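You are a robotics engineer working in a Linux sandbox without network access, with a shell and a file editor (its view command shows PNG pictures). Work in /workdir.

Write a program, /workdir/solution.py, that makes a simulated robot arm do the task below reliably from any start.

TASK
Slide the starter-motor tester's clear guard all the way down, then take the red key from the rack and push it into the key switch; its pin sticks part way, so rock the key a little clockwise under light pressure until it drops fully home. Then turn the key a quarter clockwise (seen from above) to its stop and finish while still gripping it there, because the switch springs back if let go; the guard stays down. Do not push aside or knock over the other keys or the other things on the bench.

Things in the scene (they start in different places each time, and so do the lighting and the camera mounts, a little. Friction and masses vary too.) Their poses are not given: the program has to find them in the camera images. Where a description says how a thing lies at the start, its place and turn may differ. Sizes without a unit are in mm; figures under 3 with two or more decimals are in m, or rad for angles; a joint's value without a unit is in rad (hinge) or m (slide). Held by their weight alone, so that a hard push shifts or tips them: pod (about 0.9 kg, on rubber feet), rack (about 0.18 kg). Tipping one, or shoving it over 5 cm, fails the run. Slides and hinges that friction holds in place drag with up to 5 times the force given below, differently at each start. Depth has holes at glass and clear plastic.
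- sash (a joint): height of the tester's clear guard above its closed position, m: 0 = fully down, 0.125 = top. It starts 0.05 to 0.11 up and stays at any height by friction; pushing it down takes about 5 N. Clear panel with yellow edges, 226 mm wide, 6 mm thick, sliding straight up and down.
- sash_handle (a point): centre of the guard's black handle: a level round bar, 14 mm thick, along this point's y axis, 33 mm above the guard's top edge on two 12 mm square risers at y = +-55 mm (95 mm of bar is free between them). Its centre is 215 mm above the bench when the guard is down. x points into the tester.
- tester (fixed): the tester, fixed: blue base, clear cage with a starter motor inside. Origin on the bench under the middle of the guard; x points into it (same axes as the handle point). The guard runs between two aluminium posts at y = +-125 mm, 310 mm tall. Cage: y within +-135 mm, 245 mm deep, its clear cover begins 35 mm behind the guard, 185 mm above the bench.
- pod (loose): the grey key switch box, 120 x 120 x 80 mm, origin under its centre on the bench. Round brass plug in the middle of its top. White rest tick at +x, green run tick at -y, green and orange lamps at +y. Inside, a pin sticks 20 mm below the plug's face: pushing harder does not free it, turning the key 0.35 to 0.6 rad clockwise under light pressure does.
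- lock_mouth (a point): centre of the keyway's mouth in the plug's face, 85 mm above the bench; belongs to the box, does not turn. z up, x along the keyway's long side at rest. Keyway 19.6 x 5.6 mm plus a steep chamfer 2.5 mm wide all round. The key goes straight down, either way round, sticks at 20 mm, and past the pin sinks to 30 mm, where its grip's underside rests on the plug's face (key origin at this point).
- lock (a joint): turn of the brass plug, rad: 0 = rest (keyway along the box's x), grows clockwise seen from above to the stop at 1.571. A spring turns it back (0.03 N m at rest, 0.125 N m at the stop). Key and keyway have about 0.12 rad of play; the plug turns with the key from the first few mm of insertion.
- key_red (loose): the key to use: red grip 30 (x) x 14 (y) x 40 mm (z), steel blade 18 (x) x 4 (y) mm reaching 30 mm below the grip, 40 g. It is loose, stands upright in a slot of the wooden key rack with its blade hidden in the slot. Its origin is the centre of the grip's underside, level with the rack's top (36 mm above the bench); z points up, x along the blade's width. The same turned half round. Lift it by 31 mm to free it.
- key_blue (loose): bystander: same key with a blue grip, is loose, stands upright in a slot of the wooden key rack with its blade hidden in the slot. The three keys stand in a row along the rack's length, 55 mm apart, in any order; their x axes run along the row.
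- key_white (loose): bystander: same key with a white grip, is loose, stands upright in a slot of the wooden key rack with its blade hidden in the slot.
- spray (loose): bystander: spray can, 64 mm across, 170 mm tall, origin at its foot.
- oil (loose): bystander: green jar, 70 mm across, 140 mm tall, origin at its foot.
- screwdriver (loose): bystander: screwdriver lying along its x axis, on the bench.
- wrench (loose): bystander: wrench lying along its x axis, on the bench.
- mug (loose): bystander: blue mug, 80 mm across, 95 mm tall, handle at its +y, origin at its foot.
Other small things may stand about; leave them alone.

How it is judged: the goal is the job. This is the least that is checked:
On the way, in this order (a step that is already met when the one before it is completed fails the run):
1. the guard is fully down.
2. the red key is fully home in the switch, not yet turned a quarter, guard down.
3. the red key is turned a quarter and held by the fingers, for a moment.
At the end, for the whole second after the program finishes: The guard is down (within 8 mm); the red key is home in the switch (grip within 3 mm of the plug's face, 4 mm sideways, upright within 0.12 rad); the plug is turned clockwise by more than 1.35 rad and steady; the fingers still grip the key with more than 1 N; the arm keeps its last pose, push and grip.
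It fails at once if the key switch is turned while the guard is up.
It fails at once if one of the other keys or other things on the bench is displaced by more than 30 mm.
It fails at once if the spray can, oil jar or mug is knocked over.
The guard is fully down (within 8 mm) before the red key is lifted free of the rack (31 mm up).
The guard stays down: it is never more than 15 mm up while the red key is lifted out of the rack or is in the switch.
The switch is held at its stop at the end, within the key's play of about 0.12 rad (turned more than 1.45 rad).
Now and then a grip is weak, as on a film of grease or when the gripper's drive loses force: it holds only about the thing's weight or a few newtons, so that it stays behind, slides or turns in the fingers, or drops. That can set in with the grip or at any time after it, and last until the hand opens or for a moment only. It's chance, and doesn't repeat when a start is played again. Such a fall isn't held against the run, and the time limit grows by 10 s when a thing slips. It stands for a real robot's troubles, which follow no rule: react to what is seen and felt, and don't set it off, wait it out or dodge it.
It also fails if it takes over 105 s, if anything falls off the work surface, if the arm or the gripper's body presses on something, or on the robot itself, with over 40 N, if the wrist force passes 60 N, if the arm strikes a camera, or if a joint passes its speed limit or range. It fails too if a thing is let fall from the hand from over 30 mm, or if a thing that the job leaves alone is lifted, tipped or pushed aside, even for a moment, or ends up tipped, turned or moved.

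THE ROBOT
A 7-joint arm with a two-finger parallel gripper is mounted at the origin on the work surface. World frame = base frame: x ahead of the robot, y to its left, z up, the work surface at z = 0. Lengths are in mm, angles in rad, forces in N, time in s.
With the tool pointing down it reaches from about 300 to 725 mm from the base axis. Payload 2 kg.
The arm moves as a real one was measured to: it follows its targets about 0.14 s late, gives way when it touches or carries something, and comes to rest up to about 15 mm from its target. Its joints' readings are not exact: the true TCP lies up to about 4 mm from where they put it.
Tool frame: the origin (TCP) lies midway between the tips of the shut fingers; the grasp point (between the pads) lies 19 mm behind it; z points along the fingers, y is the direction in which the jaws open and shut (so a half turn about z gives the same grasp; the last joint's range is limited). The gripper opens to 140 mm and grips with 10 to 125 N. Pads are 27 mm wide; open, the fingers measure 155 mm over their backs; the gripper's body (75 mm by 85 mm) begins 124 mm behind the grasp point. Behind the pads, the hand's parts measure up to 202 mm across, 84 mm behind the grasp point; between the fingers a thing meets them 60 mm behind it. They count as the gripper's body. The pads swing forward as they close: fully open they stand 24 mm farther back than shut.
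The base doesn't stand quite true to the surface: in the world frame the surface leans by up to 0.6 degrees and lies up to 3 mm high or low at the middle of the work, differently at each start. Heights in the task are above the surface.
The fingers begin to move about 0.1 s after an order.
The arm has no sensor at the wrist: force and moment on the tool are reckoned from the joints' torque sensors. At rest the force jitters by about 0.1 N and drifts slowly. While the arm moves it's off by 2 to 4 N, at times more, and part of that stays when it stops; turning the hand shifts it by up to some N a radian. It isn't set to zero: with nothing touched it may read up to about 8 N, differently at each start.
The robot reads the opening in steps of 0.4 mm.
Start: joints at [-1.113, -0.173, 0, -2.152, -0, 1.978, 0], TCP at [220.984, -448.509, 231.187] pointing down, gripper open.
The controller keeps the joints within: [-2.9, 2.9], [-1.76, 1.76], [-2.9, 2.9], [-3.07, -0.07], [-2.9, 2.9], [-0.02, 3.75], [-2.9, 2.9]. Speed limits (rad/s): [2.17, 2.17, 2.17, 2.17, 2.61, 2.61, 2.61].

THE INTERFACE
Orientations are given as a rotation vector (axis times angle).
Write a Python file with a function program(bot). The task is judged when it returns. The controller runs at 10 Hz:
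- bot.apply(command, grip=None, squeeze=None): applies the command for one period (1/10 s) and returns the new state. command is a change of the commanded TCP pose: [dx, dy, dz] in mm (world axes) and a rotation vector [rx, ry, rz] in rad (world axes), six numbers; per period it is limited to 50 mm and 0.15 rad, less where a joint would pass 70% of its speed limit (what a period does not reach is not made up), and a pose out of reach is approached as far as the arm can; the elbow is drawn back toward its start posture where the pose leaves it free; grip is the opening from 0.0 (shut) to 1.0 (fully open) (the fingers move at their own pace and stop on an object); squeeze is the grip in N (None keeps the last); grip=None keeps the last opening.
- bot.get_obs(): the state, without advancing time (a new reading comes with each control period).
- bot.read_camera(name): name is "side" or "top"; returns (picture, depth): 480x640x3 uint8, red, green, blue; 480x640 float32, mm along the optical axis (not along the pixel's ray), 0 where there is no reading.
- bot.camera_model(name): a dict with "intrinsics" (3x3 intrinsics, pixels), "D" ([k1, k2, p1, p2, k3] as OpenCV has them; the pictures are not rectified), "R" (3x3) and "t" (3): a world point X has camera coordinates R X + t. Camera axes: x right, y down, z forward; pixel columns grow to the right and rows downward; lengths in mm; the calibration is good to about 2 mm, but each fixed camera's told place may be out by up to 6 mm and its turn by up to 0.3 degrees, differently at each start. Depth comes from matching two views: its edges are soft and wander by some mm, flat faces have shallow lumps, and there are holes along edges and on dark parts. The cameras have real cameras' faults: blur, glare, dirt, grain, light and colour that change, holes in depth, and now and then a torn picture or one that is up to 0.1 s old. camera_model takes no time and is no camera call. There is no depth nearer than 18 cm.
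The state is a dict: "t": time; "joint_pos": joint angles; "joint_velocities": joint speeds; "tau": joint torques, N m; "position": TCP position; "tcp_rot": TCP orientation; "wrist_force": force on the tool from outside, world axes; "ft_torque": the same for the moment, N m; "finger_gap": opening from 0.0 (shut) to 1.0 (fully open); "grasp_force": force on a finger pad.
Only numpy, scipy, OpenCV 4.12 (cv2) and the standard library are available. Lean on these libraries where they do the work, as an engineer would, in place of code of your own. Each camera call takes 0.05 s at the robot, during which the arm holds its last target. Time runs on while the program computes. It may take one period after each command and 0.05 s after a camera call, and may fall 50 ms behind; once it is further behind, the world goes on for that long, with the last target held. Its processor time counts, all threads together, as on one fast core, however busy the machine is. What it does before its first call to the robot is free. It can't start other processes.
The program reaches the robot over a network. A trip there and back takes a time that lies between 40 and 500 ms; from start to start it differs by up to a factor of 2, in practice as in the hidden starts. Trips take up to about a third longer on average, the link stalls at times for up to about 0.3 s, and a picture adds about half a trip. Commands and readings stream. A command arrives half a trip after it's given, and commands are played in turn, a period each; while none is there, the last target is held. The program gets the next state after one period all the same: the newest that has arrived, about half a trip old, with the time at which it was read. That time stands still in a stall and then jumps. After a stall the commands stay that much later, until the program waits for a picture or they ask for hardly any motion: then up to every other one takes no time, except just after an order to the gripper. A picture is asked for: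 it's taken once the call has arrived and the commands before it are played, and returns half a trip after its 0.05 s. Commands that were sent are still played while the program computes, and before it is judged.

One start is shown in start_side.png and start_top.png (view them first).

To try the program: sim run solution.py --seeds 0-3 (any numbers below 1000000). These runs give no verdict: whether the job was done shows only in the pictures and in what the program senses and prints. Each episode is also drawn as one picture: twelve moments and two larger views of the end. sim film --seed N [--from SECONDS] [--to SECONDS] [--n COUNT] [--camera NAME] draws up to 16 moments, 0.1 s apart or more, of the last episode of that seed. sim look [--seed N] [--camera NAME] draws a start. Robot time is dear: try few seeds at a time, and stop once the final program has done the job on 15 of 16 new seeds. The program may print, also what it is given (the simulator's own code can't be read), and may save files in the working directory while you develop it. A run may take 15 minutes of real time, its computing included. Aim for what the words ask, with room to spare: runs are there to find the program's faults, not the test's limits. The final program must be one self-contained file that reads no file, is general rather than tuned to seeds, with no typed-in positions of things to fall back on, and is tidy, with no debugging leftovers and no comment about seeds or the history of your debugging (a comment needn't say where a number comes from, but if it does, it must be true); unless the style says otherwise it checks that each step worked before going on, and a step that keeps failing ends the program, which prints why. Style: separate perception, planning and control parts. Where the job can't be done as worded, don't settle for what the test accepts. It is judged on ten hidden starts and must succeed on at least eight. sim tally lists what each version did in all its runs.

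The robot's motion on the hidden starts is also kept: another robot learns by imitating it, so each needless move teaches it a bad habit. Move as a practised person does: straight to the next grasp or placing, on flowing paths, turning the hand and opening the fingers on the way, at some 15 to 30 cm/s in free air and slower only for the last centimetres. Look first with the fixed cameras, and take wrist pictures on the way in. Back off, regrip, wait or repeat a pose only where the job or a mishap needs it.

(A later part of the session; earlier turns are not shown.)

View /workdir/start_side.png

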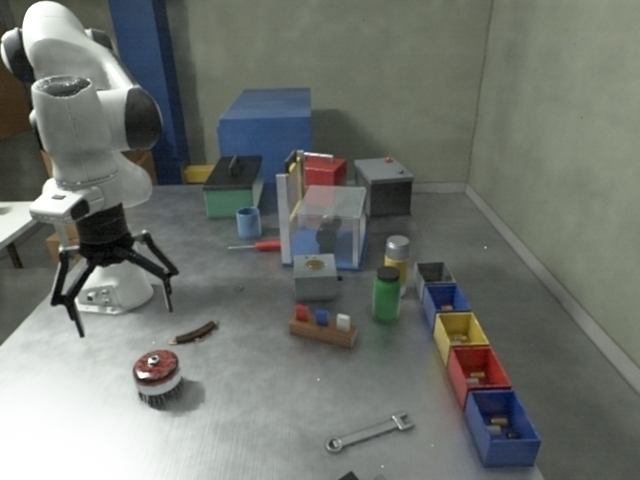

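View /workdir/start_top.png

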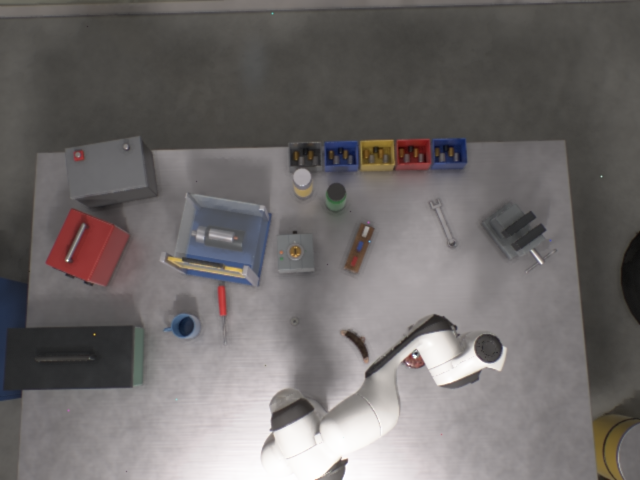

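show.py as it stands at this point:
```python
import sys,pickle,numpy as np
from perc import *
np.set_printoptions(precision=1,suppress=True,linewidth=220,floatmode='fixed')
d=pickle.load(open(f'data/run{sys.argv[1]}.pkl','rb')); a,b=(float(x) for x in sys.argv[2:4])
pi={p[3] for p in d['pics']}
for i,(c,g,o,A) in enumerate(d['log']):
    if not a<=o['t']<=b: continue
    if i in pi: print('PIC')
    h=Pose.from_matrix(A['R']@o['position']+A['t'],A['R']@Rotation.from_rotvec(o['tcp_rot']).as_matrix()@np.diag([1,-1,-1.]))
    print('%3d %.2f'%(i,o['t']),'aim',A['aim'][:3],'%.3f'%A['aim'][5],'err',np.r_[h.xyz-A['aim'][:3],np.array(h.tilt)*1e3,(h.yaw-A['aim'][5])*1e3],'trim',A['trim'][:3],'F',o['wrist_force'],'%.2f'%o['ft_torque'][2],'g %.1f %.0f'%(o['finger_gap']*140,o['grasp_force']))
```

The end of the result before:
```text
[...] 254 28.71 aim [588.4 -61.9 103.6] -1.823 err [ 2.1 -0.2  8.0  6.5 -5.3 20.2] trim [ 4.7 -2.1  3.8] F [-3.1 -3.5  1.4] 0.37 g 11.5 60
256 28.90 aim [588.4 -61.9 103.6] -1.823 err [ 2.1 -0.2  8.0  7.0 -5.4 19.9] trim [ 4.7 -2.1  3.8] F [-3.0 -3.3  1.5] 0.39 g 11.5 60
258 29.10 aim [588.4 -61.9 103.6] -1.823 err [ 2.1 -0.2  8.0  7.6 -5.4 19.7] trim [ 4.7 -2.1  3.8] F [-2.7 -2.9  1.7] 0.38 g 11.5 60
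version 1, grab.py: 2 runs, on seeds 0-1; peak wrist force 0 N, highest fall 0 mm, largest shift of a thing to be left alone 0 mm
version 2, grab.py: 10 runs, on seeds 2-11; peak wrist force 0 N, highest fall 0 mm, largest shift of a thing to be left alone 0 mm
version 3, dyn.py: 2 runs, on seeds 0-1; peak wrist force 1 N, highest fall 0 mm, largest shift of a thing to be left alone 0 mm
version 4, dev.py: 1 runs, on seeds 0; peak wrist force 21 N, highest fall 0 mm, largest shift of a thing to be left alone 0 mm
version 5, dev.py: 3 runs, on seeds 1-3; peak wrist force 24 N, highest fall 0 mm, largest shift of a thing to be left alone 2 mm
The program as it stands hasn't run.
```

```bash
cd /workdir; python3 show.py 3 17 26.5 | cut -c1-170; python3 show.py 2 20.5 24.5 | cut -c1-170;  python3 show.py 2 11.5 16 | cut -c1-170
```

```text
PIC
142 17.35 aim [532.6 -35.0 145.5] -0.267 err [-3.1 -2.0  2.2  6.5 -7.5 12.1] trim [5.9 2.2 3.2] F [1.1 2.2 1.1] 0.09 g 13.8 4
143 17.45 aim [533.8 -34.1 143.3] -0.272 err [-4.3 -3.0  4.4  6.5 -7.5 16.7] trim [5.9 2.1 3.2] F [0.9 2.2 1.0] 0.09 g 13.8 4
144 17.56 aim [534.3 -33.8 141.1] -0.273 err [-4.4 -3.0  6.6  6.4 -8.6 14.1] trim [5.9 2.1 3.2] F [1.2 1.4 0.1] 0.07 g 13.8 4
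145 17.63 aim [534.5 -33.7 138.9] -0.274 err [-3.9 -2.2  8.5  6.5 -9.8 10.2] trim [5.8 2.0 3.2] F [1.0 0.3 0.9] 0.04 g 13.8 4
146 17.75 aim [534.5 -33.6 136.7] -0.274 err [ -2.8  -0.5   9.1   7.1 -10.9   5.2] trim [5.5 1.6 3.2] F [1.0 1.3 1.0] 0.07 g 13.8 4
147 17.82 aim [534.5 -33.6 134.5] -0.275 err [ -2.2   0.3   9.7   7.7 -10.9   3.4] trim [5.0 0.9 3.2] F [ 1.8  1.4 -0.3] 0.07 g 13.8 4
148 17.93 aim [534.5 -33.6 133.4] -0.275 err [ -1.5   0.9   8.3   8.5 -10.3   2.2] trim [5.4 0.7 3.2] F [1.2 1.3 0.7] 0.06 g 13.8 4
149 18.04 aim [534.5 -33.6 133.4] -0.275 err [-1.0  0.8  6.0  9.2 -9.7  1.6] trim [5.8 0.7 3.2] F [-0.3 -1.6 -0.0] -0.07 g 13.8 4
150 18.12 aim [534.5 -33.7 131.2] -0.275 err [-0.7  0.3  6.7  9.7 -9.3  0.7] trim [6.1 0.9 3.2] F [ 1.4 -0.9  0.8] -0.01 g 13.8 4
151 18.26 aim [534.5 -33.7 129.0] -0.275 err [-0.3 -0.2  6.9 10.2 -8.9 -0.6] trim [6.2 1.1 3.2] F [ 1.8 -1.8  1.2] -0.04 g 13.8 4
152 18.32 aim [534.6 -33.7 126.8] -0.275 err [-0.2 -0.4  8.5 10.3 -8.7 -0.9] trim [6.1 1.4 3.2] F [ 2.6 -1.0  1.2] 0.01 g 13.8 4
153 18.41 aim [534.6 -33.7 124.6] -0.275 err [ 0.1 -0.3 10.0 10.5 -9.0 -0.9] trim [5.8 1.4 3.2] F [ 2.4 -2.0 -0.1] -0.03 g 13.8 4
154 18.53 aim [534.6 -33.7 122.4] -0.275 err [ 0.9 -0.0 10.7 10.8 -9.6 -0.4] trim [5.6 1.3 3.2] F [ 1.7 -1.3 -0.6] -0.02 g 13.8 4
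155 18.64 aim [534.6 -33.7 120.2] -0.275 err [ 1.5  0.3 11.0 11.2 -9.6  0.1] trim [5.4 1.2 3.2] F [ 1.9  1.4 -1.0] 0.10 g 13.8 4
156 18.76 aim [534.6 -33.7 118.0] -0.275 err [ 2.1  0.6 10.8 11.7 -9.2  0.4] trim [5.4 1.2 3.2] F [ 0.3  0.9 -0.4] 0.04 g 13.8 4
157 18.83 aim [534.6 -33.7 115.8] -0.275 err [ 2.5  0.6 11.4 12.0 -8.9  0.4] trim [5.4 1.2 3.2] F [1.8 1.0 0.6] 0.09 g 13.8 4
158 18.95 aim [534.6 -33.7 113.6] -0.275 err [ 2.9  0.2 11.3 12.4 -8.2 -0.5] trim [5.4 1.2 3.2] F [ 1.5 -0.1 -0.8] 0.02 g 13.8 4
159 19.05 aim [534.6 -33.7 111.4] -0.275 err [ 3.4  0.2 11.5 12.7 -8.1 -0.7] trim [5.4 1.2 3.2] F [ 1.0 -0.0  0.2] 0.01 g 13.8 4
160 19.15 aim [534.6 -33.7 109.2] -0.275 err [ 3.7  0.1 11.6 12.9 -7.9 -0.9] trim [5.4 1.2 3.2] F [-0.6 -0.2  0.4] -0.02 g 13.8 4
161 19.23 aim [534.6 -33.7 107.0] -0.275 err [ 3.8  0.0 12.0 13.0 -7.8 -1.1] trim [5.4 1.2 3.2] F [-0.8 -0.6  1.2] -0.03 g 13.8 4
162 19.31 aim [534.6 -33.7 105.0] -0.275 err [ 3.9  0.1 12.3 13.2 -7.7 -1.1] trim [5.4 1.2 3.2] F [ 0.1 -0.3  1.4] -0.00 g 13.8 4
163 19.43 aim [534.6 -33.7 103.4] -0.275 err [ 3.9  0.1 11.2 13.3 -7.6 -1.2] trim [5.4 1.2 3.2] F [ 0.4 -0.2  0.8] 0.02 g 13.8 4
164 19.54 aim [534.6 -33.7 103.4] -0.275 err [ 3.8  0.1  8.8 13.4 -7.6 -1.3] trim [5.4 1.2 3.2] F [ 0.3 -0.8  0.6] -0.02 g 13.8 4
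165 19.64 aim [534.6 -33.7 103.4] -0.275 err [ 4.1  0.1  7.1 13.4 -8.2 -1.4] trim [5.4 1.2 3.2] F [ 0.7 -1.2  0.4] -0.03 g 13.8 4
166 19.75 aim [534.6 -33.7 103.4] -0.275 err [ 4.3 -0.0  5.8 13.4 -8.8 -1.5] trim [5.4 1.2 3.2] F [0.8 0.3 1.6] 0.03 g 13.8 4
167 19.85 aim [534.6 -33.7 103.4] -0.275 err [ 4.4 -0.0  5.1 13.4 -8.6 -1.5] trim [5.4 1.2 3.2] F [1.2 0.8 1.3] 0.07 g 13.8 5
168 19.95 aim [534.6 -33.7 103.4] -0.275 err [ 4.4 -0.0  5.0 13.3 -8.6 -1.5] trim [5.4 1.2 3.2] F [1.5 1.7 1.9] 0.10 g 13.8 5
169 20.04 aim [534.6 -33.7 103.4] -0.275 err [ 4.4 -0.0  5.0 13.2 -8.6 -1.4] trim [5.4 1.2 3.2] F [1.4 1.7 2.1] 0.11 g 13.8 5
170 20.15 aim [534.6 -33.7 100.4] -0.325 err [ 4.4 -0.0  8.0 13.0 -8.6 48.6] trim [5.4 1.2 3.2] F [1.4 1.5 2.0] 0.08 g 13.8 5
171 20.23 aim [534.6 -33.7 100.4] -0.375 err [ 4.4 -0.0  8.0 12.9 -8.6 98.7] trim [5.4 1.2 3.2] F [1.1 1.5 2.1] 0.09 g 13.8 5
172 20.34 aim [534.6 -33.7 100.4] -0.425 err [  4.4  -0.1   7.9  12.8  -8.8 145.2] trim [5.4 1.2 3.2] F [-0.6  1.6  2.4] 0.08 g 13.8 4
173 20.46 aim [534.6 -33.7 100.4] -0.475 err [  4.4  -0.4   7.0  12.6  -9.4 161.2] trim [5.4 1.2 3.2] F [ 0.9  0.2 -1.6] 0.07 g 13.8 4
174 20.54 aim [534.6 -33.7  99.4] -0.525 err [  4.2  -0.7   7.0  12.5  -8.9 175.9] trim [5.4 1.2 3.2] F [ 0.7 -1.9  1.0] 0.01 g 13.8 4
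175 20.66 aim [534.6 -33.7  98.4] -0.575 err [  3.9  -1.0   7.1  12.5  -8.1 171.7] trim [5.4 1.2 3.2] F [0.1 0.0 1.4] 0.10 g 13.8 4
176 20.75 aim [534.6 -33.7  97.5] -0.625 err [  3.8  -1.2   7.7  12.3  -7.6 177.5] trim [5.4 1.2 3.2] F [-0.1 -1.6  1.3] 0.04 g 13.8 4
177 20.84 aim [534.6 -33.7  97.2] -0.675 err [  3.7  -1.3   7.7  12.2  -7.4 182.5] trim [5.4 1.2 3.2] F [ 0.2 -1.0  0.3] 0.07 g 13.8 4
178 20.93 aim [534.6 -33.7  96.8] -0.725 err [  3.5  -1.4   7.4  12.1  -7.3 191.1] trim [5.4 1.2 3.2] F [ 1.9 -0.8  0.3] 0.13 g 13.8 4
179 21.05 aim [534.6 -33.7  96.3] -0.775 err [  3.5  -1.6   7.8  11.8  -7.3 179.0] trim [5.4 1.2 3.2] F [-0.6 -0.3  3.4] 0.12 g 11.5 65
180 21.16 aim [534.6 -33.7  96.1] -0.825 err [  3.4  -1.8   7.9  11.7  -7.1 175.0] trim [5.4 1.2 3.2] F [-0.3 -2.0  2.6] 0.06 g 11.5 65
181 21.26 aim [534.6 -33.7  96.0] -0.875 err [  3.3  -2.0   7.9  11.5  -7.0 175.0] trim [5.4 1.2 3.2] F [-0.1 -1.2  2.6] 0.10 g 11.5 65
182 21.35 aim [534.6 -33.7  95.9] -0.925 err [  3.2  -2.2   7.8  11.4  -7.0 179.3] trim [5.4 1.2 3.2] F [ 1.6 -1.7  1.9] 0.14 g 11.5 65
183 21.43 aim [534.6 -33.7  95.7] -0.975 err [  3.1  -2.3   7.9  11.2  -6.9 191.8] trim [5.4 1.2 3.2] F [ 0.8 -2.0  1.5] 0.14 g 11.5 65
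184 21.55 aim [534.6 -33.7  95.5] -1.025 err [  2.9  -2.5   7.8  11.1  -6.7 179.5] trim [5.4 1.2 3.2] F [-0.4 -2.0  2.5] 0.11 g 11.5 65
185 21.65 aim [534.6 -33.7  95.4] -1.055 err [  2.7  -2.6   7.8  10.9  -6.4 159.6] trim [5.4 1.2 3.2] F [ 0.7 -0.9  2.1] 0.17 g 11.5 65
186 21.75 aim [534.6 -33.7  95.4] -1.055 err [  2.6  -2.7   7.7  10.8  -6.1 109.7] trim [5.4 1.2 3.2] F [-1.3 -0.5  3.2] 0.11 g 11.5 65
187 21.83 aim [534.6 -33.7  95.4] -1.055 err [ 2.4 -2.8  7.6 10.7 -5.8 69.6] trim [5.4 1.2 3.2] F [-0.3 -0.3  3.9] 0.15 g 11.5 65
188 21.95 aim [534.6 -33.7  95.4] -1.055 err [ 2.3 -2.9  7.5 10.6 -5.5 28.7] trim [5.4 1.2 3.2] F [-0.2 -2.5  3.1] 0.12 g 11.5 65
189 22.05 aim [534.6 -33.7  95.4] -1.055 err [ 2.2 -2.9  7.4 10.6 -5.4 14.3] trim [5.4 1.2 3.2] F [ 1.1 -0.6  2.0] 0.20 g 11.5 65
190 22.15 aim [534.6 -33.7  95.4] -1.055 err [ 2.2 -2.9  7.4 10.5 -5.4  8.8] trim [5.4 1.2 3.2] F [ 0.6 -1.5  1.6] 0.14 g 11.5 65
191 22.25 aim [534.6 -33.7  95.4] -1.055 err [ 2.2 -3.0  7.4 10.5 -5.4  6.8] trim [5.4 1.2 3.2] F [ 0.4 -1.4  2.1] 0.16 g 11.5 65
192 22.32 aim [534.6 -33.7  95.4] -1.055 err [ 2.2 -3.0  7.4 10.5 -5.4  6.2] trim [5.4 1.2 3.2] F [ 0.6 -0.9  2.5] 0.17 g 11.5 65
193 22.45 aim [534.6 -33.7  95.4] -1.055 err [ 2.2 -3.0  7.4 10.5 -5.4  5.7] trim [5.4 1.2 3.2] F [ 0.3 -0.8  2.6] 0.16 g 11.5 65
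194 22.53 aim [534.6 -33.7  95.4] -1.055 err [ 2.2 -3.0  7.4 10.5 -5.4  5.6] trim [5.4 1.2 3.2] F [ 0.4 -1.0  2.6] 0.15 g 11.5 65
195 22.65 aim [534.6 -33.7  95.4] -1.055 err [ 2.2 -3.0  7.4 10.5 -5.4  5.6] trim [5.4 1.2 3.2] F [ 0.3 -1.1  2.7] 0.17 g 11.5 65
196 22.74 aim [534.6 -33.7  95.4] -1.055 err [ 2.2 -3.0  7.4 10.5 -5.4  5.6] trim [5.4 1.2 3.2] F [ 0.4 -1.0  2.8] 0.15 g 11.5 65
197 22.84 aim [534.6 -33.7  95.4] -1.055 err [ 2.2 -3.0  7.4 10.4 -5.4  5.6] trim [5.4 1.2 3.2] F [ 0.4 -0.9  2.5] 0.17 g 11.5 65
198 22.95 aim [534.6 -33.7  95.4] -1.055 err [ 2.2 -3.0  7.4 10.4 -5.4  5.6] trim [5.4 1.2 3.2] F [ 0.7 -1.0  2.8] 0.18 g 11.5 65
199 23.05 aim [534.6 -33.7  95.4] -1.055 err [ 2.2 -2.9  7.4 10.4 -5.4  5.6] trim [5.4 1.2 3.2] F [ 0.8 -1.1  2.7] 0.17 g 11.5 65
200 23.14 aim [534.6 -33.7  95.4] -1.055 err [ 2.2 -2.9  7.4 10.4 -5.4  5.6] trim [5.4 1.2 3.2] F [ 0.8 -1.0  2.7] 0.19 g 11.5 65
201 23.24 aim [534.6 -33.7  95.4] -1.055 err [ 2.2 -3.0  7.4 10.4 -5.4  5.6] trim [5.4 1.2 3.2] F [ 0.9 -0.8  2.7] 0.17 g 11.5 65
202 23.35 aim [534.6 -33.7  95.4] -1.055 err [ 2.2 -3.0  7.4 10.4 -5.4  5.6] trim [5.4 1.2 3.2] F [ 0.9 -1.0  2.7] 0.17 g 11.5 65
203 23.45 aim [534.6 -33.7  95.4] -1.055 err [ 2.2 -3.0  7.4 10.4 -5.4  5.6] trim [5.4 1.2 3.2] F [ 0.9 -1.0  2.6] 0.18 g 11.5 65
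204 23.53 aim [534.6 -33.7  95.4] -1.055 err [ 2.2 -3.0  7.4 10.4 -5.4  5.6] trim [5.4 1.2 3.2] F [ 0.9 -1.0  2.6] 0.17 g 11.5 65
205 23.63 aim [534.6 -33.7  95.4] -1.055 err [ 2.2 -2.9  7.4 10.4 -5.4  5.6] trim [5.4 1.2 3.2] F [ 1.0 -1.0  2.6] 0.18 g 11.5 65
206 23.74 aim [534.6 -33.7  95.4] -1.055 err [ 2.2 -2.9  7.4 10.4 -5.4  5.6] trim [5.4 1.2 3.2] F [ 0.9 -0.8  2.7] 0.19 g 11.5 65
207 23.85 aim [534.6 -33.7  95.4] -1.055 err [ 2.2 -2.9  7.4 10.4 -5.4  5.6] trim [5.4 1.2 3.2] F [ 0.8 -0.9  2.7] 0.17 g 11.5 65
208 23.93 aim [534.6 -33.7  95.4] -1.055 err [ 2.2 -3.0  7.4 10.3 -5.4  5.6] trim [5.4 1.2 3.2] F [ 0.9 -0.9  2.8] 0.19 g 11.5 65
209 24.04 aim [534.6 -33.7  95.4] -1.055 err [ 2.2 -3.0  7.4 10.3 -5.4  5.6] trim [5.4 1.2 3.2] F [ 0.8 -0.9  2.9] 0.19 g 11.5 65
210 24.14 aim [534.6 -33.7  95.4] -1.155 err [  2.2  -3.0   7.4  10.3  -5.4 105.6] trim [5.4 1.2 3.2] F [ 0.9 -0.8  2.7] 0.19 g 11.5 65
211 24.24 aim [534.6 -33.7  95.4] -1.255 err [  2.2  -3.0   7.4  10.3  -5.4 205.6] trim [5.4 1.2 3.2] F [ 0.8 -0.8  2.8] 0.19 g 11.5 65
212 24.33 aim [534.6 -33.7  95.4] -1.355 err [  2.2  -3.0   7.4  10.3  -5.4 298.7] trim [5.4 1.2 3.2] F [-0.1  0.6  2.9] 0.21 g 11.5 65
213 24.43 aim [534.6 -33.7  95.4] -1.455 err [  2.0  -3.1   7.3  10.2  -5.1 344.0] trim [5.4 1.2 3.2] F [ 0.3 -1.7  2.6] 0.22 g 11.5 65
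214 24.55 aim [534.6 -33.7  95.4] -1.555 err [  1.7  -3.2   7.0  10.1  -4.5 346.3] trim [5.4 1.2 3.2] F [-0.0 -0.9  3.0] 0.24 g 11.5 65
215 24.64 aim [534.6 -33.7  95.4] -1.655 err [  1.4  -3.3   6.8   9.9  -4.0 360.1] trim [5.4 1.2 3.2] F [-0.8 -1.5  3.1] 0.20 g 11.5 65
216 24.75 aim [534.6 -33.7  95.4] -1.755 err [  1.0  -3.3   6.5   9.8  -3.2 354.5] trim [5.4 1.2 3.2] F [-1.0 -0.9  3.6] 0.21 g 11.5 65
217 24.83 aim [534.6 -33.7  95.4] -1.825 err [  0.6  -3.3   6.2   9.7  -2.6 342.2] trim [5.4 1.2 3.2] F [-2.3 -2.0  2.6] 0.19 g 11.5 65
218 24.94 aim [534.6 -33.7  95.4] -1.860 err [  0.2  -3.2   5.9   9.5  -1.8 269.7] trim [5.4 1.2 3.2] F [ 0.4 -2.8  3.4] 0.32 g 11.5 65
219 25.03 aim [534.6 -33.7  95.4] -1.877 err [ -0.1  -3.1   5.6   9.4  -1.2 198.1] trim [5.4 1.2 3.2] F [-2.1  0.3  3.3] 0.19 g 11.5 65
220 25.14 aim [534.6 -33.7  95.4] -1.887 err [ -0.4  -2.8   5.4   9.3  -0.6 121.9] trim [5.4 1.2 3.2] F [-1.0 -2.0  3.6] 0.27 g 11.5 65
221 25.25 aim [534.6 -33.7  95.4] -1.897 err [-0.6 -2.7  5.2  9.3 -0.2 76.3] trim [5.4 1.2 3.2] F [-1.0 -1.0  2.6] 0.23 g 11.5 65
222 25.35 aim [534.6 -33.7  95.4] -1.907 err [-0.7 -2.6  5.2  9.3 -0.0 56.4] trim [5.4 1.2 3.2] F [-1.7 -3.0  3.7] 0.25 g 11.5 65
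223 25.45 aim [534.6 -33.7  95.4] -1.917 err [-0.7 -2.6  5.1  9.3  0.0 48.5] trim [5.4 1.2 3.2] F [-1.8 -1.5  3.6] 0.23 g 11.5 65
224 25.55 aim [534.6 -33.7  95.4] -1.927 err [-0.8 -2.5  5.1  9.3  0.1 45.5] trim [5.4 1.2 3.2] F [-1.7 -1.1  2.5] 0.24 g 11.5 65
225 25.64 aim [534.6 -33.7  95.4] -1.937 err [-0.8 -2.5  5.1  9.3  0.1 45.3] trim [5.4 1.2 3.2] F [-1.5 -2.0  3.0] 0.27 g 11.5 65
226 25.75 aim [534.6 -33.7  95.4] -1.947 err [-0.8 -2.5  5.0  9.3  0.2 44.0] trim [5.4 1.2 3.2] F [-2.0 -1.8  3.9] 0.23 g 11.5 65
227 25.84 aim [534.6 -33.7  95.4] -1.957 err [-0.8 -2.5  5.0  9.3  0.3 44.7] trim [5.4 1.2 3.2] F [-0.5 -2.4  3.6] 0.31 g 11.5 65
228 25.95 aim [534.6 -33.7  95.4] -1.967 err [-0.9 -2.5  5.0  9.3  0.3 43.9] trim [5.4 1.2 3.2] F [-0.4 -1.0  2.9] 0.26 g 11.5 65
229 26.05 aim [534.6 -33.7  95.4] -1.977 err [-0.9 -2.4  5.0  9.3  0.3 43.9] trim [5.4 1.2 3.2] F [-1.9 -1.8  2.7] 0.25 g 11.5 65
230 26.15 aim [534.6 -33.7  95.4] -1.987 err [-0.9 -2.4  5.0  9.3  0.4 43.9] trim [5.4 1.2 3.2] F [-0.7  0.2  3.0] 0.25 g 11.5 65
231 26.22 aim [534.6 -33.7  95.4] -1.997 err [-0.9 -2.4  5.0  9.3  0.4 47.2] trim [5.4 1.2 3.2] F [-2.0 -0.5  2.7] 0.23 g 11.5 65
232 26.34 aim [534.6 -33.7  95.4] -2.007 err [-1.0 -2.4  4.9  9.3  0.5 44.8] trim [5.4 1.2 3.2] F [-2.3 -0.3  3.3] 0.21 g 11.5 65
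233 26.44 aim [534.6 -33.7  95.4] -2.017 err [-1.0 -2.4  4.9  9.3  0.5 44.8] trim [5.4 1.2 3.2] F [-1.7 -0.6  4.4] 0.26 g 11.5 65
168 20.54 aim [ 443.2 -126.9  122.1] -0.349 err [-1.3  0.1 11.7 12.2 -6.8  2.4] trim [2.1 1.9 3.2] F [ 0.3 -1.2 -6.1] 0.06 g 11.5 60
169 20.64 aim [ 443.2 -126.9  119.9] -0.349 err [-0.9  0.1 12.0 12.2 -6.6  2.4] trim [2.2 1.9 3.2] F [ 0.2 -0.0 -5.3] 0.01 g 11.5 60
170 20.74 aim [ 443.2 -126.9  117.9] -0.349 err [-0.6  0.0 12.3 12.1 -6.7  2.3] trim [2.2 1.9 3.2] F [-2.0 -1.8 -4.0] -0.07 g 11.5 60
171 20.85 aim [ 443.2 -126.9  116.2] -0.349 err [-0.2 -0.6 13.0 11.9 -7.7  1.3] trim [2.2 1.9 3.2] F [-0.9 -2.1 -4.9] -0.01 g 11.5 60
172 20.95 aim [ 443.2 -126.9  115.1] -0.349 err [-0.2 -0.7 12.1 11.8 -8.0  1.0] trim [2.2 1.9 3.2] F [-0.9 -0.2 -5.4] -0.07 g 11.5 60
173 21.02 aim [ 443.2 -126.9  113.2] -0.349 err [-0.3 -0.7 12.3 11.8 -7.8  0.9] trim [2.2 1.9 3.2] F [ 0.8  1.7 -4.7] -0.00 g 11.5 60
174 21.14 aim [ 443.2 -126.9  111.5] -0.349 err [-0.5 -0.7 10.9 12.0 -6.9  0.9] trim [2.2 1.9 3.2] F [-0.1 -0.0 -4.6] 0.01 g 11.5 60
175 21.24 aim [ 443.2 -126.9  109.3] -0.349 err [-0.6 -0.7 11.2 12.1 -6.2  0.9] trim [2.2 1.9 3.2] F [-1.0 -0.2 -5.4] -0.08 g 11.5 60
176 21.34 aim [ 443.2 -126.9  107.1] -0.349 err [-0.5 -0.7 11.9 12.1 -6.2  0.9] trim [2.2 1.9 3.2] F [-0.3 -0.2 -5.0] -0.02 g 11.5 60
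177 21.43 aim [ 443.2 -126.9  105.0] -0.349 err [-0.4 -0.7 12.8 12.0 -6.4  0.9] trim [2.2 1.9 3.2] F [ 0.8  0.4 -5.6] 0.04 g 11.5 60
178 21.53 aim [ 443.2 -126.9  103.8] -0.349 err [-0.3 -0.7 12.2 11.8 -6.7  0.9] trim [2.2 1.9 3.2] F [ 0.0 -0.1 -4.2] -0.01 g 11.5 60
179 21.63 aim [ 443.2 -126.9  103.6] -0.349 err [-0.3 -0.7 10.5 11.6 -7.0  1.0] trim [2.2 1.9 3.2] F [-0.8 -2.1  1.5] 0.10 g 11.5 60
180 21.74 aim [ 443.2 -126.9  103.6] -0.349 err [ 0.3 -0.9 10.5 11.1 -8.6  1.0] trim [2.2 1.9 3.2] F [-1.2 -0.9 -0.4] 0.01 g 11.5 60
181 21.85 aim [ 443.2 -126.9  103.6] -0.349 err [ 0.5 -1.0 10.5 10.8 -9.2  1.0] trim [2.2 1.9 3.2] F [-1.2 -1.8 -0.6] 0.05 g 11.5 60
182 21.93 aim [ 443.2 -126.9  106.0] -0.399 err [ 0.6 -1.0  8.0 10.7 -9.6 51.0] trim [2.2 1.9 3.2] F [-0.8 -2.1 -0.3] 0.09 g 11.5 60
183 22.05 aim [ 443.2 -126.9  106.0] -0.449 err [  0.6  -1.1   8.0  10.7  -9.7 100.9] trim [2.2 1.9 3.2] F [-0.6 -2.5 -0.6] 0.10 g 11.5 60
184 22.13 aim [ 443.2 -126.9  106.0] -0.499 err [  0.6  -1.1   8.0  10.7  -9.7 150.2] trim [2.2 1.9 3.2] F [-0.6 -2.2 -0.4] 0.11 g 11.5 60
185 22.25 aim [ 443.2 -126.9  106.0] -0.549 err [  0.7  -1.1   8.0  10.6 -10.0 173.5] trim [2.2 1.9 3.2] F [-1.4 -1.4 -1.0] 0.01 g 11.5 60
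186 22.32 aim [ 443.2 -126.9  106.1] -0.599 err [  0.7  -1.2   8.0  10.6 -10.0 197.6] trim [2.2 1.9 3.2] F [-2.3 -3.0 -2.6] 0.03 g 11.5 60
187 22.44 aim [ 443.2 -126.9  106.1] -0.649 err [  0.6  -1.5   8.0  10.7 -10.0 190.9] trim [2.2 1.9 3.2] F [-3.4 -5.3 -2.4] 0.07 g 11.5 60
188 22.52 aim [ 443.2 -126.9  106.1] -0.699 err [  0.6  -1.5   8.0  10.8 -10.0 201.4] trim [2.2 1.9 3.2] F [-1.9 -2.6 -2.9] 0.07 g 11.5 60
189 22.64 aim [ 443.2 -126.9  106.1] -0.749 err [  0.6  -1.5   8.0  10.8 -10.0 194.5] trim [2.2 1.9 3.2] F [-1.4 -2.3 -1.5] 0.07 g 11.5 60
190 22.75 aim [ 443.2 -126.9  106.1] -0.799 err [  0.5  -1.5   8.0  10.8 -10.0 191.0] trim [2.2 1.9 3.2] F [-1.0 -4.1 -0.8] 0.20 g 11.5 60
191 22.84 aim [ 443.2 -126.9  106.0] -0.849 err [  0.5  -1.5   8.0  10.8  -9.9 195.5] trim [2.2 1.9 3.2] F [-0.7 -1.9 -3.0] 0.08 g 11.5 60
192 22.94 aim [ 443.2 -126.9  106.0] -0.899 err [  0.5  -1.5   8.0  10.8  -9.9 195.8] trim [2.2 1.9 3.2] F [-0.4 -3.8 -2.7] 0.20 g 11.5 60
193 23.05 aim [ 443.2 -126.9  106.0] -0.949 err [  0.5  -1.5   7.9  10.8  -9.8 192.0] trim [2.2 1.9 3.2] F [-2.7 -3.6 -2.5] 0.09 g 11.5 60
194 23.14 aim [ 443.2 -126.9  105.9] -0.999 err [  0.4  -1.4   7.8  10.9  -9.7 196.4] trim [2.2 1.9 3.2] F [-0.9 -3.9 -1.5] 0.20 g 11.5 60
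195 23.24 aim [ 443.2 -126.9  105.8] -1.049 err [  0.3  -1.3   7.7  11.0  -9.2 196.8] trim [2.2 1.9 3.2] F [-0.9 -2.7 -3.2] 0.12 g 11.5 60
196 23.34 aim [ 443.2 -126.9  105.5] -1.099 err [  0.1  -1.0   7.7  11.1  -8.5 197.2] trim [2.2 1.9 3.2] F [-1.6 -2.0 -4.3] 0.04 g 11.5 60
197 23.42 aim [ 443.2 -126.9  105.1] -1.129 err [  0.0  -0.9   7.8  11.2  -8.2 190.0] trim [2.2 1.9 3.2] F [-2.3 -4.3 -1.9] 0.15 g 11.5 60
198 23.54 aim [ 443.2 -126.9  105.0] -1.129 err [ -0.0  -0.7   7.8  11.2  -7.9 128.0] trim [2.2 1.9 3.2] F [-0.3 -3.1 -2.7] 0.17 g 11.5 60
199 23.63 aim [ 443.2 -126.9  104.8] -1.129 err [-0.0 -0.6  7.9 11.0 -7.8 82.8] trim [2.2 1.9 3.2] F [-1.8 -2.4 -4.1] 0.07 g 11.5 60
200 23.72 aim [ 443.2 -126.9  104.7] -1.129 err [-0.1 -0.4  7.9 10.8 -7.7 48.0] trim [2.2 1.9 3.2] F [-2.4 -4.7 -2.2] 0.24 g 11.5 60
201 23.84 aim [ 443.2 -126.9  104.6] -1.129 err [-0.1 -0.4  7.9 10.7 -7.7 19.7] trim [2.2 1.9 3.2] F [-1.7 -5.0 -0.8] 0.28 g 11.5 60
202 23.93 aim [ 443.2 -126.9  104.5] -1.129 err [-0.1 -0.4  8.0 10.7 -7.8 12.5] trim [2.2 1.9 3.2] F [-1.0 -2.9 -1.1] 0.14 g 11.5 60
203 24.01 aim [ 443.2 -126.9  104.5] -1.129 err [-0.1 -0.4  8.0 10.7 -7.8  9.9] trim [2.2 1.9 3.2] F [-0.5 -2.2 -1.7] 0.12 g 11.5 60
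204 24.14 aim [ 443.2 -126.9  104.5] -1.129 err [-0.1 -0.4  7.9 10.6 -7.9  8.0] trim [2.2 1.9 3.2] F [-0.2 -2.5 -0.9] 0.16 g 11.5 60
205 24.24 aim [ 443.2 -126.9  104.4] -1.129 err [-0.1 -0.4  7.9 10.6 -7.9  7.5] trim [2.2 1.9 3.2] F [ 0.1 -2.1 -1.0] 0.13 g 11.5 60
206 24.35 aim [ 443.2 -126.9  104.3] -1.129 err [-0.1 -0.4  7.9 10.6 -7.9  7.3] trim [2.2 1.9 3.2] F [-0.1 -3.0 -1.0] 0.18 g 11.5 60
207 24.45 aim [ 443.2 -126.9  104.2] -1.129 err [-0.1 -0.4  8.0 10.6 -7.9  7.1] trim [2.2 1.9 3.2] F [ 0.1 -2.9 -1.3] 0.18 g 11.5 60
 88 11.53 aim [ 599.3 -232.0   99.5] -0.148 err [-10.9   3.0  43.5 -15.3  12.7 -13.1] trim [0.0 0.0 0.0] F [-0.5  0.1 -4.6] -0.05 g 40.1 0
 89 11.65 aim [ 599.3 -232.0   96.7] -0.148 err [ -9.0  -2.0  32.5 -16.9  14.8 -11.0] trim [0.0 0.0 0.0] F [ 0.4 -1.9 -5.1] 0.06 g 40.1 0
 90 11.74 aim [ 599.3 -232.0   96.0] -0.148 err [ -6.8  -2.2  24.1 -17.7  15.8  -8.9] trim [0.0 0.0 0.0] F [ 0.9  1.7 -4.1] 0.04 g 40.1 0
 91 11.85 aim [ 599.3 -232.0   96.0] -0.148 err [ -4.1  -1.2  14.8 -18.1  16.0  -5.2] trim [0.0 0.0 0.0] F [ 0.5  0.6 -5.3] 0.02 g 40.1 0
 92 11.93 aim [ 599.3 -232.0   96.0] -0.148 err [ -2.7  -0.7   9.3 -18.0  16.2  -3.4] trim [0.0 0.0 0.0] F [-1.0  0.3 -3.5] -0.09 g 40.1 0
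 93 12.05 aim [ 599.3 -232.0   96.0] -0.148 err [ -1.6  -0.5   2.3 -17.0  16.6  -2.6] trim [0.0 0.0 0.0] F [ 1.1  0.1 -6.0] 0.09 g 40.1 0
PIC
 94 12.66 aim [ 598.7 -231.8   93.8] -0.150 err [-0.6  0.5  4.0 -9.2 13.5 -2.4] trim [ 0.7 -0.0  1.5] F [ 0.2 -0.8 -4.8] 0.03 g 40.1 0
 95 12.76 aim [ 598.9 -232.0   89.8] -0.149 err [-0.9  0.8  8.0 -9.1 13.4 -3.3] trim [ 0.7 -0.1  1.5] F [-0.1 -0.7 -4.6] 0.02 g 40.1 0
 96 12.84 aim [ 599.0 -232.1   85.8] -0.148 err [-0.8  0.9 12.0 -9.0 13.1 -3.5] trim [ 0.7 -0.1  1.5] F [-1.0 -0.9 -3.8] -0.07 g 40.1 0
 97 12.93 aim [ 599.1 -232.1   81.8] -0.148 err [-0.5  1.2 15.6 -8.7 12.0 -3.4] trim [ 0.6 -0.2  1.5] F [-0.4 -1.5 -3.8] 0.02 g 40.1 0
 98 13.04 aim [ 599.1 -232.1   77.8] -0.148 err [-0.1  1.4 17.3 -8.0 10.4 -3.3] trim [ 0.5 -0.3  1.5] F [ 1.0  0.8 -6.1] 0.07 g 40.1 0
 99 13.15 aim [ 599.1 -232.1   73.8] -0.148 err [ 0.1  1.4 17.3 -7.2  9.9 -3.4] trim [ 0.2 -0.4  1.5] F [-1.1 -0.4 -3.4] -0.09 g 40.1 0
100 13.25 aim [ 599.1 -232.1   69.8] -0.148 err [ 0.1  1.4 16.6 -6.4  9.9 -3.6] trim [ 0.2 -0.6  1.5] F [-0.2  0.6 -3.3] -0.01 g 40.1 0
101 13.35 aim [ 599.2 -232.1   65.8] -0.148 err [ 0.1  1.4 16.0 -5.6 10.1 -3.8] trim [ 0.3 -0.9  1.5] F [ 0.6 -0.7 -5.0] 0.07 g 40.1 0
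102 13.44 aim [ 599.2 -232.1   61.8] -0.148 err [ 0.1  1.4 15.9 -4.9 10.1 -4.1] trim [ 0.3 -1.1  1.5] F [-1.0  0.0 -4.2] -0.07 g 40.1 0
103 13.52 aim [ 599.2 -232.1   57.8] -0.148 err [ 0.1  1.4 16.8 -4.3  9.9 -4.3] trim [ 0.4 -1.2  1.5] F [-1.3  0.1 -3.8] -0.11 g 40.1 0
104 13.63 aim [ 599.2 -232.0   53.8] -0.148 err [ 0.2  1.3 16.3 -3.5  9.6 -4.6] trim [ 0.3 -1.4  1.5] F [ 1.9  1.5 -4.4] 0.12 g 40.1 0
105 13.76 aim [ 599.2 -232.0   52.0] -0.148 err [ 0.3  1.3 13.5 -2.8  9.2 -4.8] trim [ 0.3 -1.5  1.5] F [ 1.3  0.1 -6.1] 0.08 g 40.1 0
106 13.86 aim [ 599.2 -232.0   52.0] -0.148 err [ 0.5  1.3  9.7 -2.2  8.8 -5.0] trim [ 0.1 -1.6  1.5] F [ 0.7 -0.6 -4.1] 0.05 g 40.1 0
107 13.94 aim [ 599.2 -232.0   52.0] -0.148 err [ 0.5  1.3  6.5 -1.7  8.6 -5.1] trim [ 0.0 -1.8  1.5] F [-0.1  0.3 -5.4] -0.03 g 40.1 0
108 14.03 aim [ 599.2 -232.0   52.0] -0.148 err [ 0.5  1.4  3.6 -1.0  8.7 -5.2] trim [-0.0 -2.0  1.5] F [-1.6 -0.3 -4.9] -0.11 g 40.1 0
109 14.16 aim [ 599.2 -232.0   52.0] -0.148 err [ 0.5  1.5  1.1  0.2  9.2 -5.5] trim [-0.1 -2.2  1.5] F [ 2.0  0.3 -4.4] 0.14 g 40.1 0
110 14.26 aim [ 599.2 -232.0   52.0] -0.148 err [ 0.5  1.6  0.9  1.1  8.8 -5.8] trim [-0.1 -2.4  1.5] F [ 1.5  0.6 -4.6] 0.11 g 40.1 0
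111 14.35 aim [ 599.2 -232.0   52.0] -0.148 err [ 0.7  1.6  0.9  1.9  8.2 -6.1] trim [-0.2 -2.6  1.5] F [ 1.0  0.9 -4.7] 0.05 g 40.1 0
112 14.43 aim [ 599.2 -232.0   52.0] -0.148 err [ 0.7  1.6  0.8  2.5  7.8 -6.3] trim [-0.3 -2.8  1.5] F [ 1.2  0.9 -4.6] 0.05 g 40.1 0
113 14.51 aim [ 599.2 -232.0   52.0] -0.148 err [ 0.7  1.6  0.8  3.3  7.5 -6.6] trim [-0.4 -3.0  1.5] F [ 1.3  0.7 -4.6] 0.08 g 40.1 0
114 14.62 aim [ 599.2 -232.0   52.0] -0.148 err [ 0.8  1.7  0.8  4.3  7.1 -7.0] trim [-0.5 -3.2  1.5] F [ 1.4  1.5 -4.2] 0.08 g 40.1 0
115 14.76 aim [ 599.2 -231.9   52.0] -0.148 err [ 0.8  1.7  0.7  5.4  6.6 -7.0] trim [-0.6 -3.4  1.5] F [ 1.3  1.3 -4.9] 0.07 g 40.1 0
116 14.86 aim [ 599.2 -231.9   52.0] -0.148 err [ 0.8  1.6  0.7  5.8  6.4 -6.7] trim [-0.7 -3.6  1.5] F [ 0.7  0.9 -4.6] 0.04 g 40.1 0
117 14.93 aim [ 599.2 -231.9   52.0] -0.148 err [ 0.7  1.5  0.7  5.9  6.4 -6.3] trim [-0.8 -3.8  1.5] F [ 0.9  1.1 -5.1] 0.04 g 40.1 0
118 15.03 aim [ 599.2 -231.9   52.0] -0.148 err [ 0.6  1.3  0.7  6.0  6.4 -5.8] trim [-0.8 -4.0  1.5] F [ 0.2  1.2 -4.7] -0.00 g 40.1 0
119 15.14 aim [ 599.2 -231.9   52.0] -0.148 err [ 0.5  1.0  0.7  6.0  6.4 -5.1] trim [-0.9 -4.1  1.5] F [-0.6  1.6 -4.4] -0.10 g 40.1 0
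120 15.26 aim [ 599.2 -231.9   52.0] -0.148 err [ 0.4  0.8  0.6  6.0  6.4 -4.5] trim [-0.9 -4.1  1.5] F [-0.2  1.3 -4.6] -0.01 g 40.1 0
121 15.35 aim [ 599.2 -231.9   52.0] -0.148 err [ 0.4  0.6  0.6  6.1  6.4 -4.0] trim [-0.9 -4.1  1.5] F [-0.1  1.7 -4.5] -0.04 g 40.1 0
122 15.45 aim [ 599.2 -231.9   52.0] -0.148 err [ 0.3  0.5  0.6  6.1  6.4 -3.5] trim [-0.9 -4.1  1.5] F [ 0.3  1.6 -3.5] -0.01 g 40.1 0
123 15.56 aim [ 599.2 -231.9   52.0] -0.148 err [ 0.3  0.4  0.6  6.1  6.4 -3.1] trim [-0.9 -4.1  1.5] F [-0.3  2.1 -3.0] -0.04 g 40.1 0
124 15.64 aim [ 599.2 -231.9   52.0] -0.148 err [ 0.3  0.4  0.6  6.1  6.4 -2.7] trim [-0.9 -4.1  1.5] F [-0.3  2.1 -3.2] -0.06 g 30.2 0
125 15.74 aim [ 599.2 -231.9   52.0] -0.148 err [ 0.3  0.4  0.6  6.2  6.4 -2.3] trim [-0.9 -4.1  1.5] F [-0.4  1.9 -3.4] -0.07 g 20.6 0
126 15.85 aim [ 599.2 -231.9   52.0] -0.148 err [ 0.3  0.1  0.6  5.6  6.3 -1.6] trim [-0.9 -4.1  1.5] F [-0.6  2.2 -3.6] -0.08 g 14.1 1
127 15.93 aim [ 599.2 -231.9   53.1] -0.148 err [ 0.4 -0.1 -0.2  5.4  5.6 -1.6] trim [-0.9 -4.1  1.5] F [-1.1  1.9 -2.5] -0.12 g 11.5 60
```

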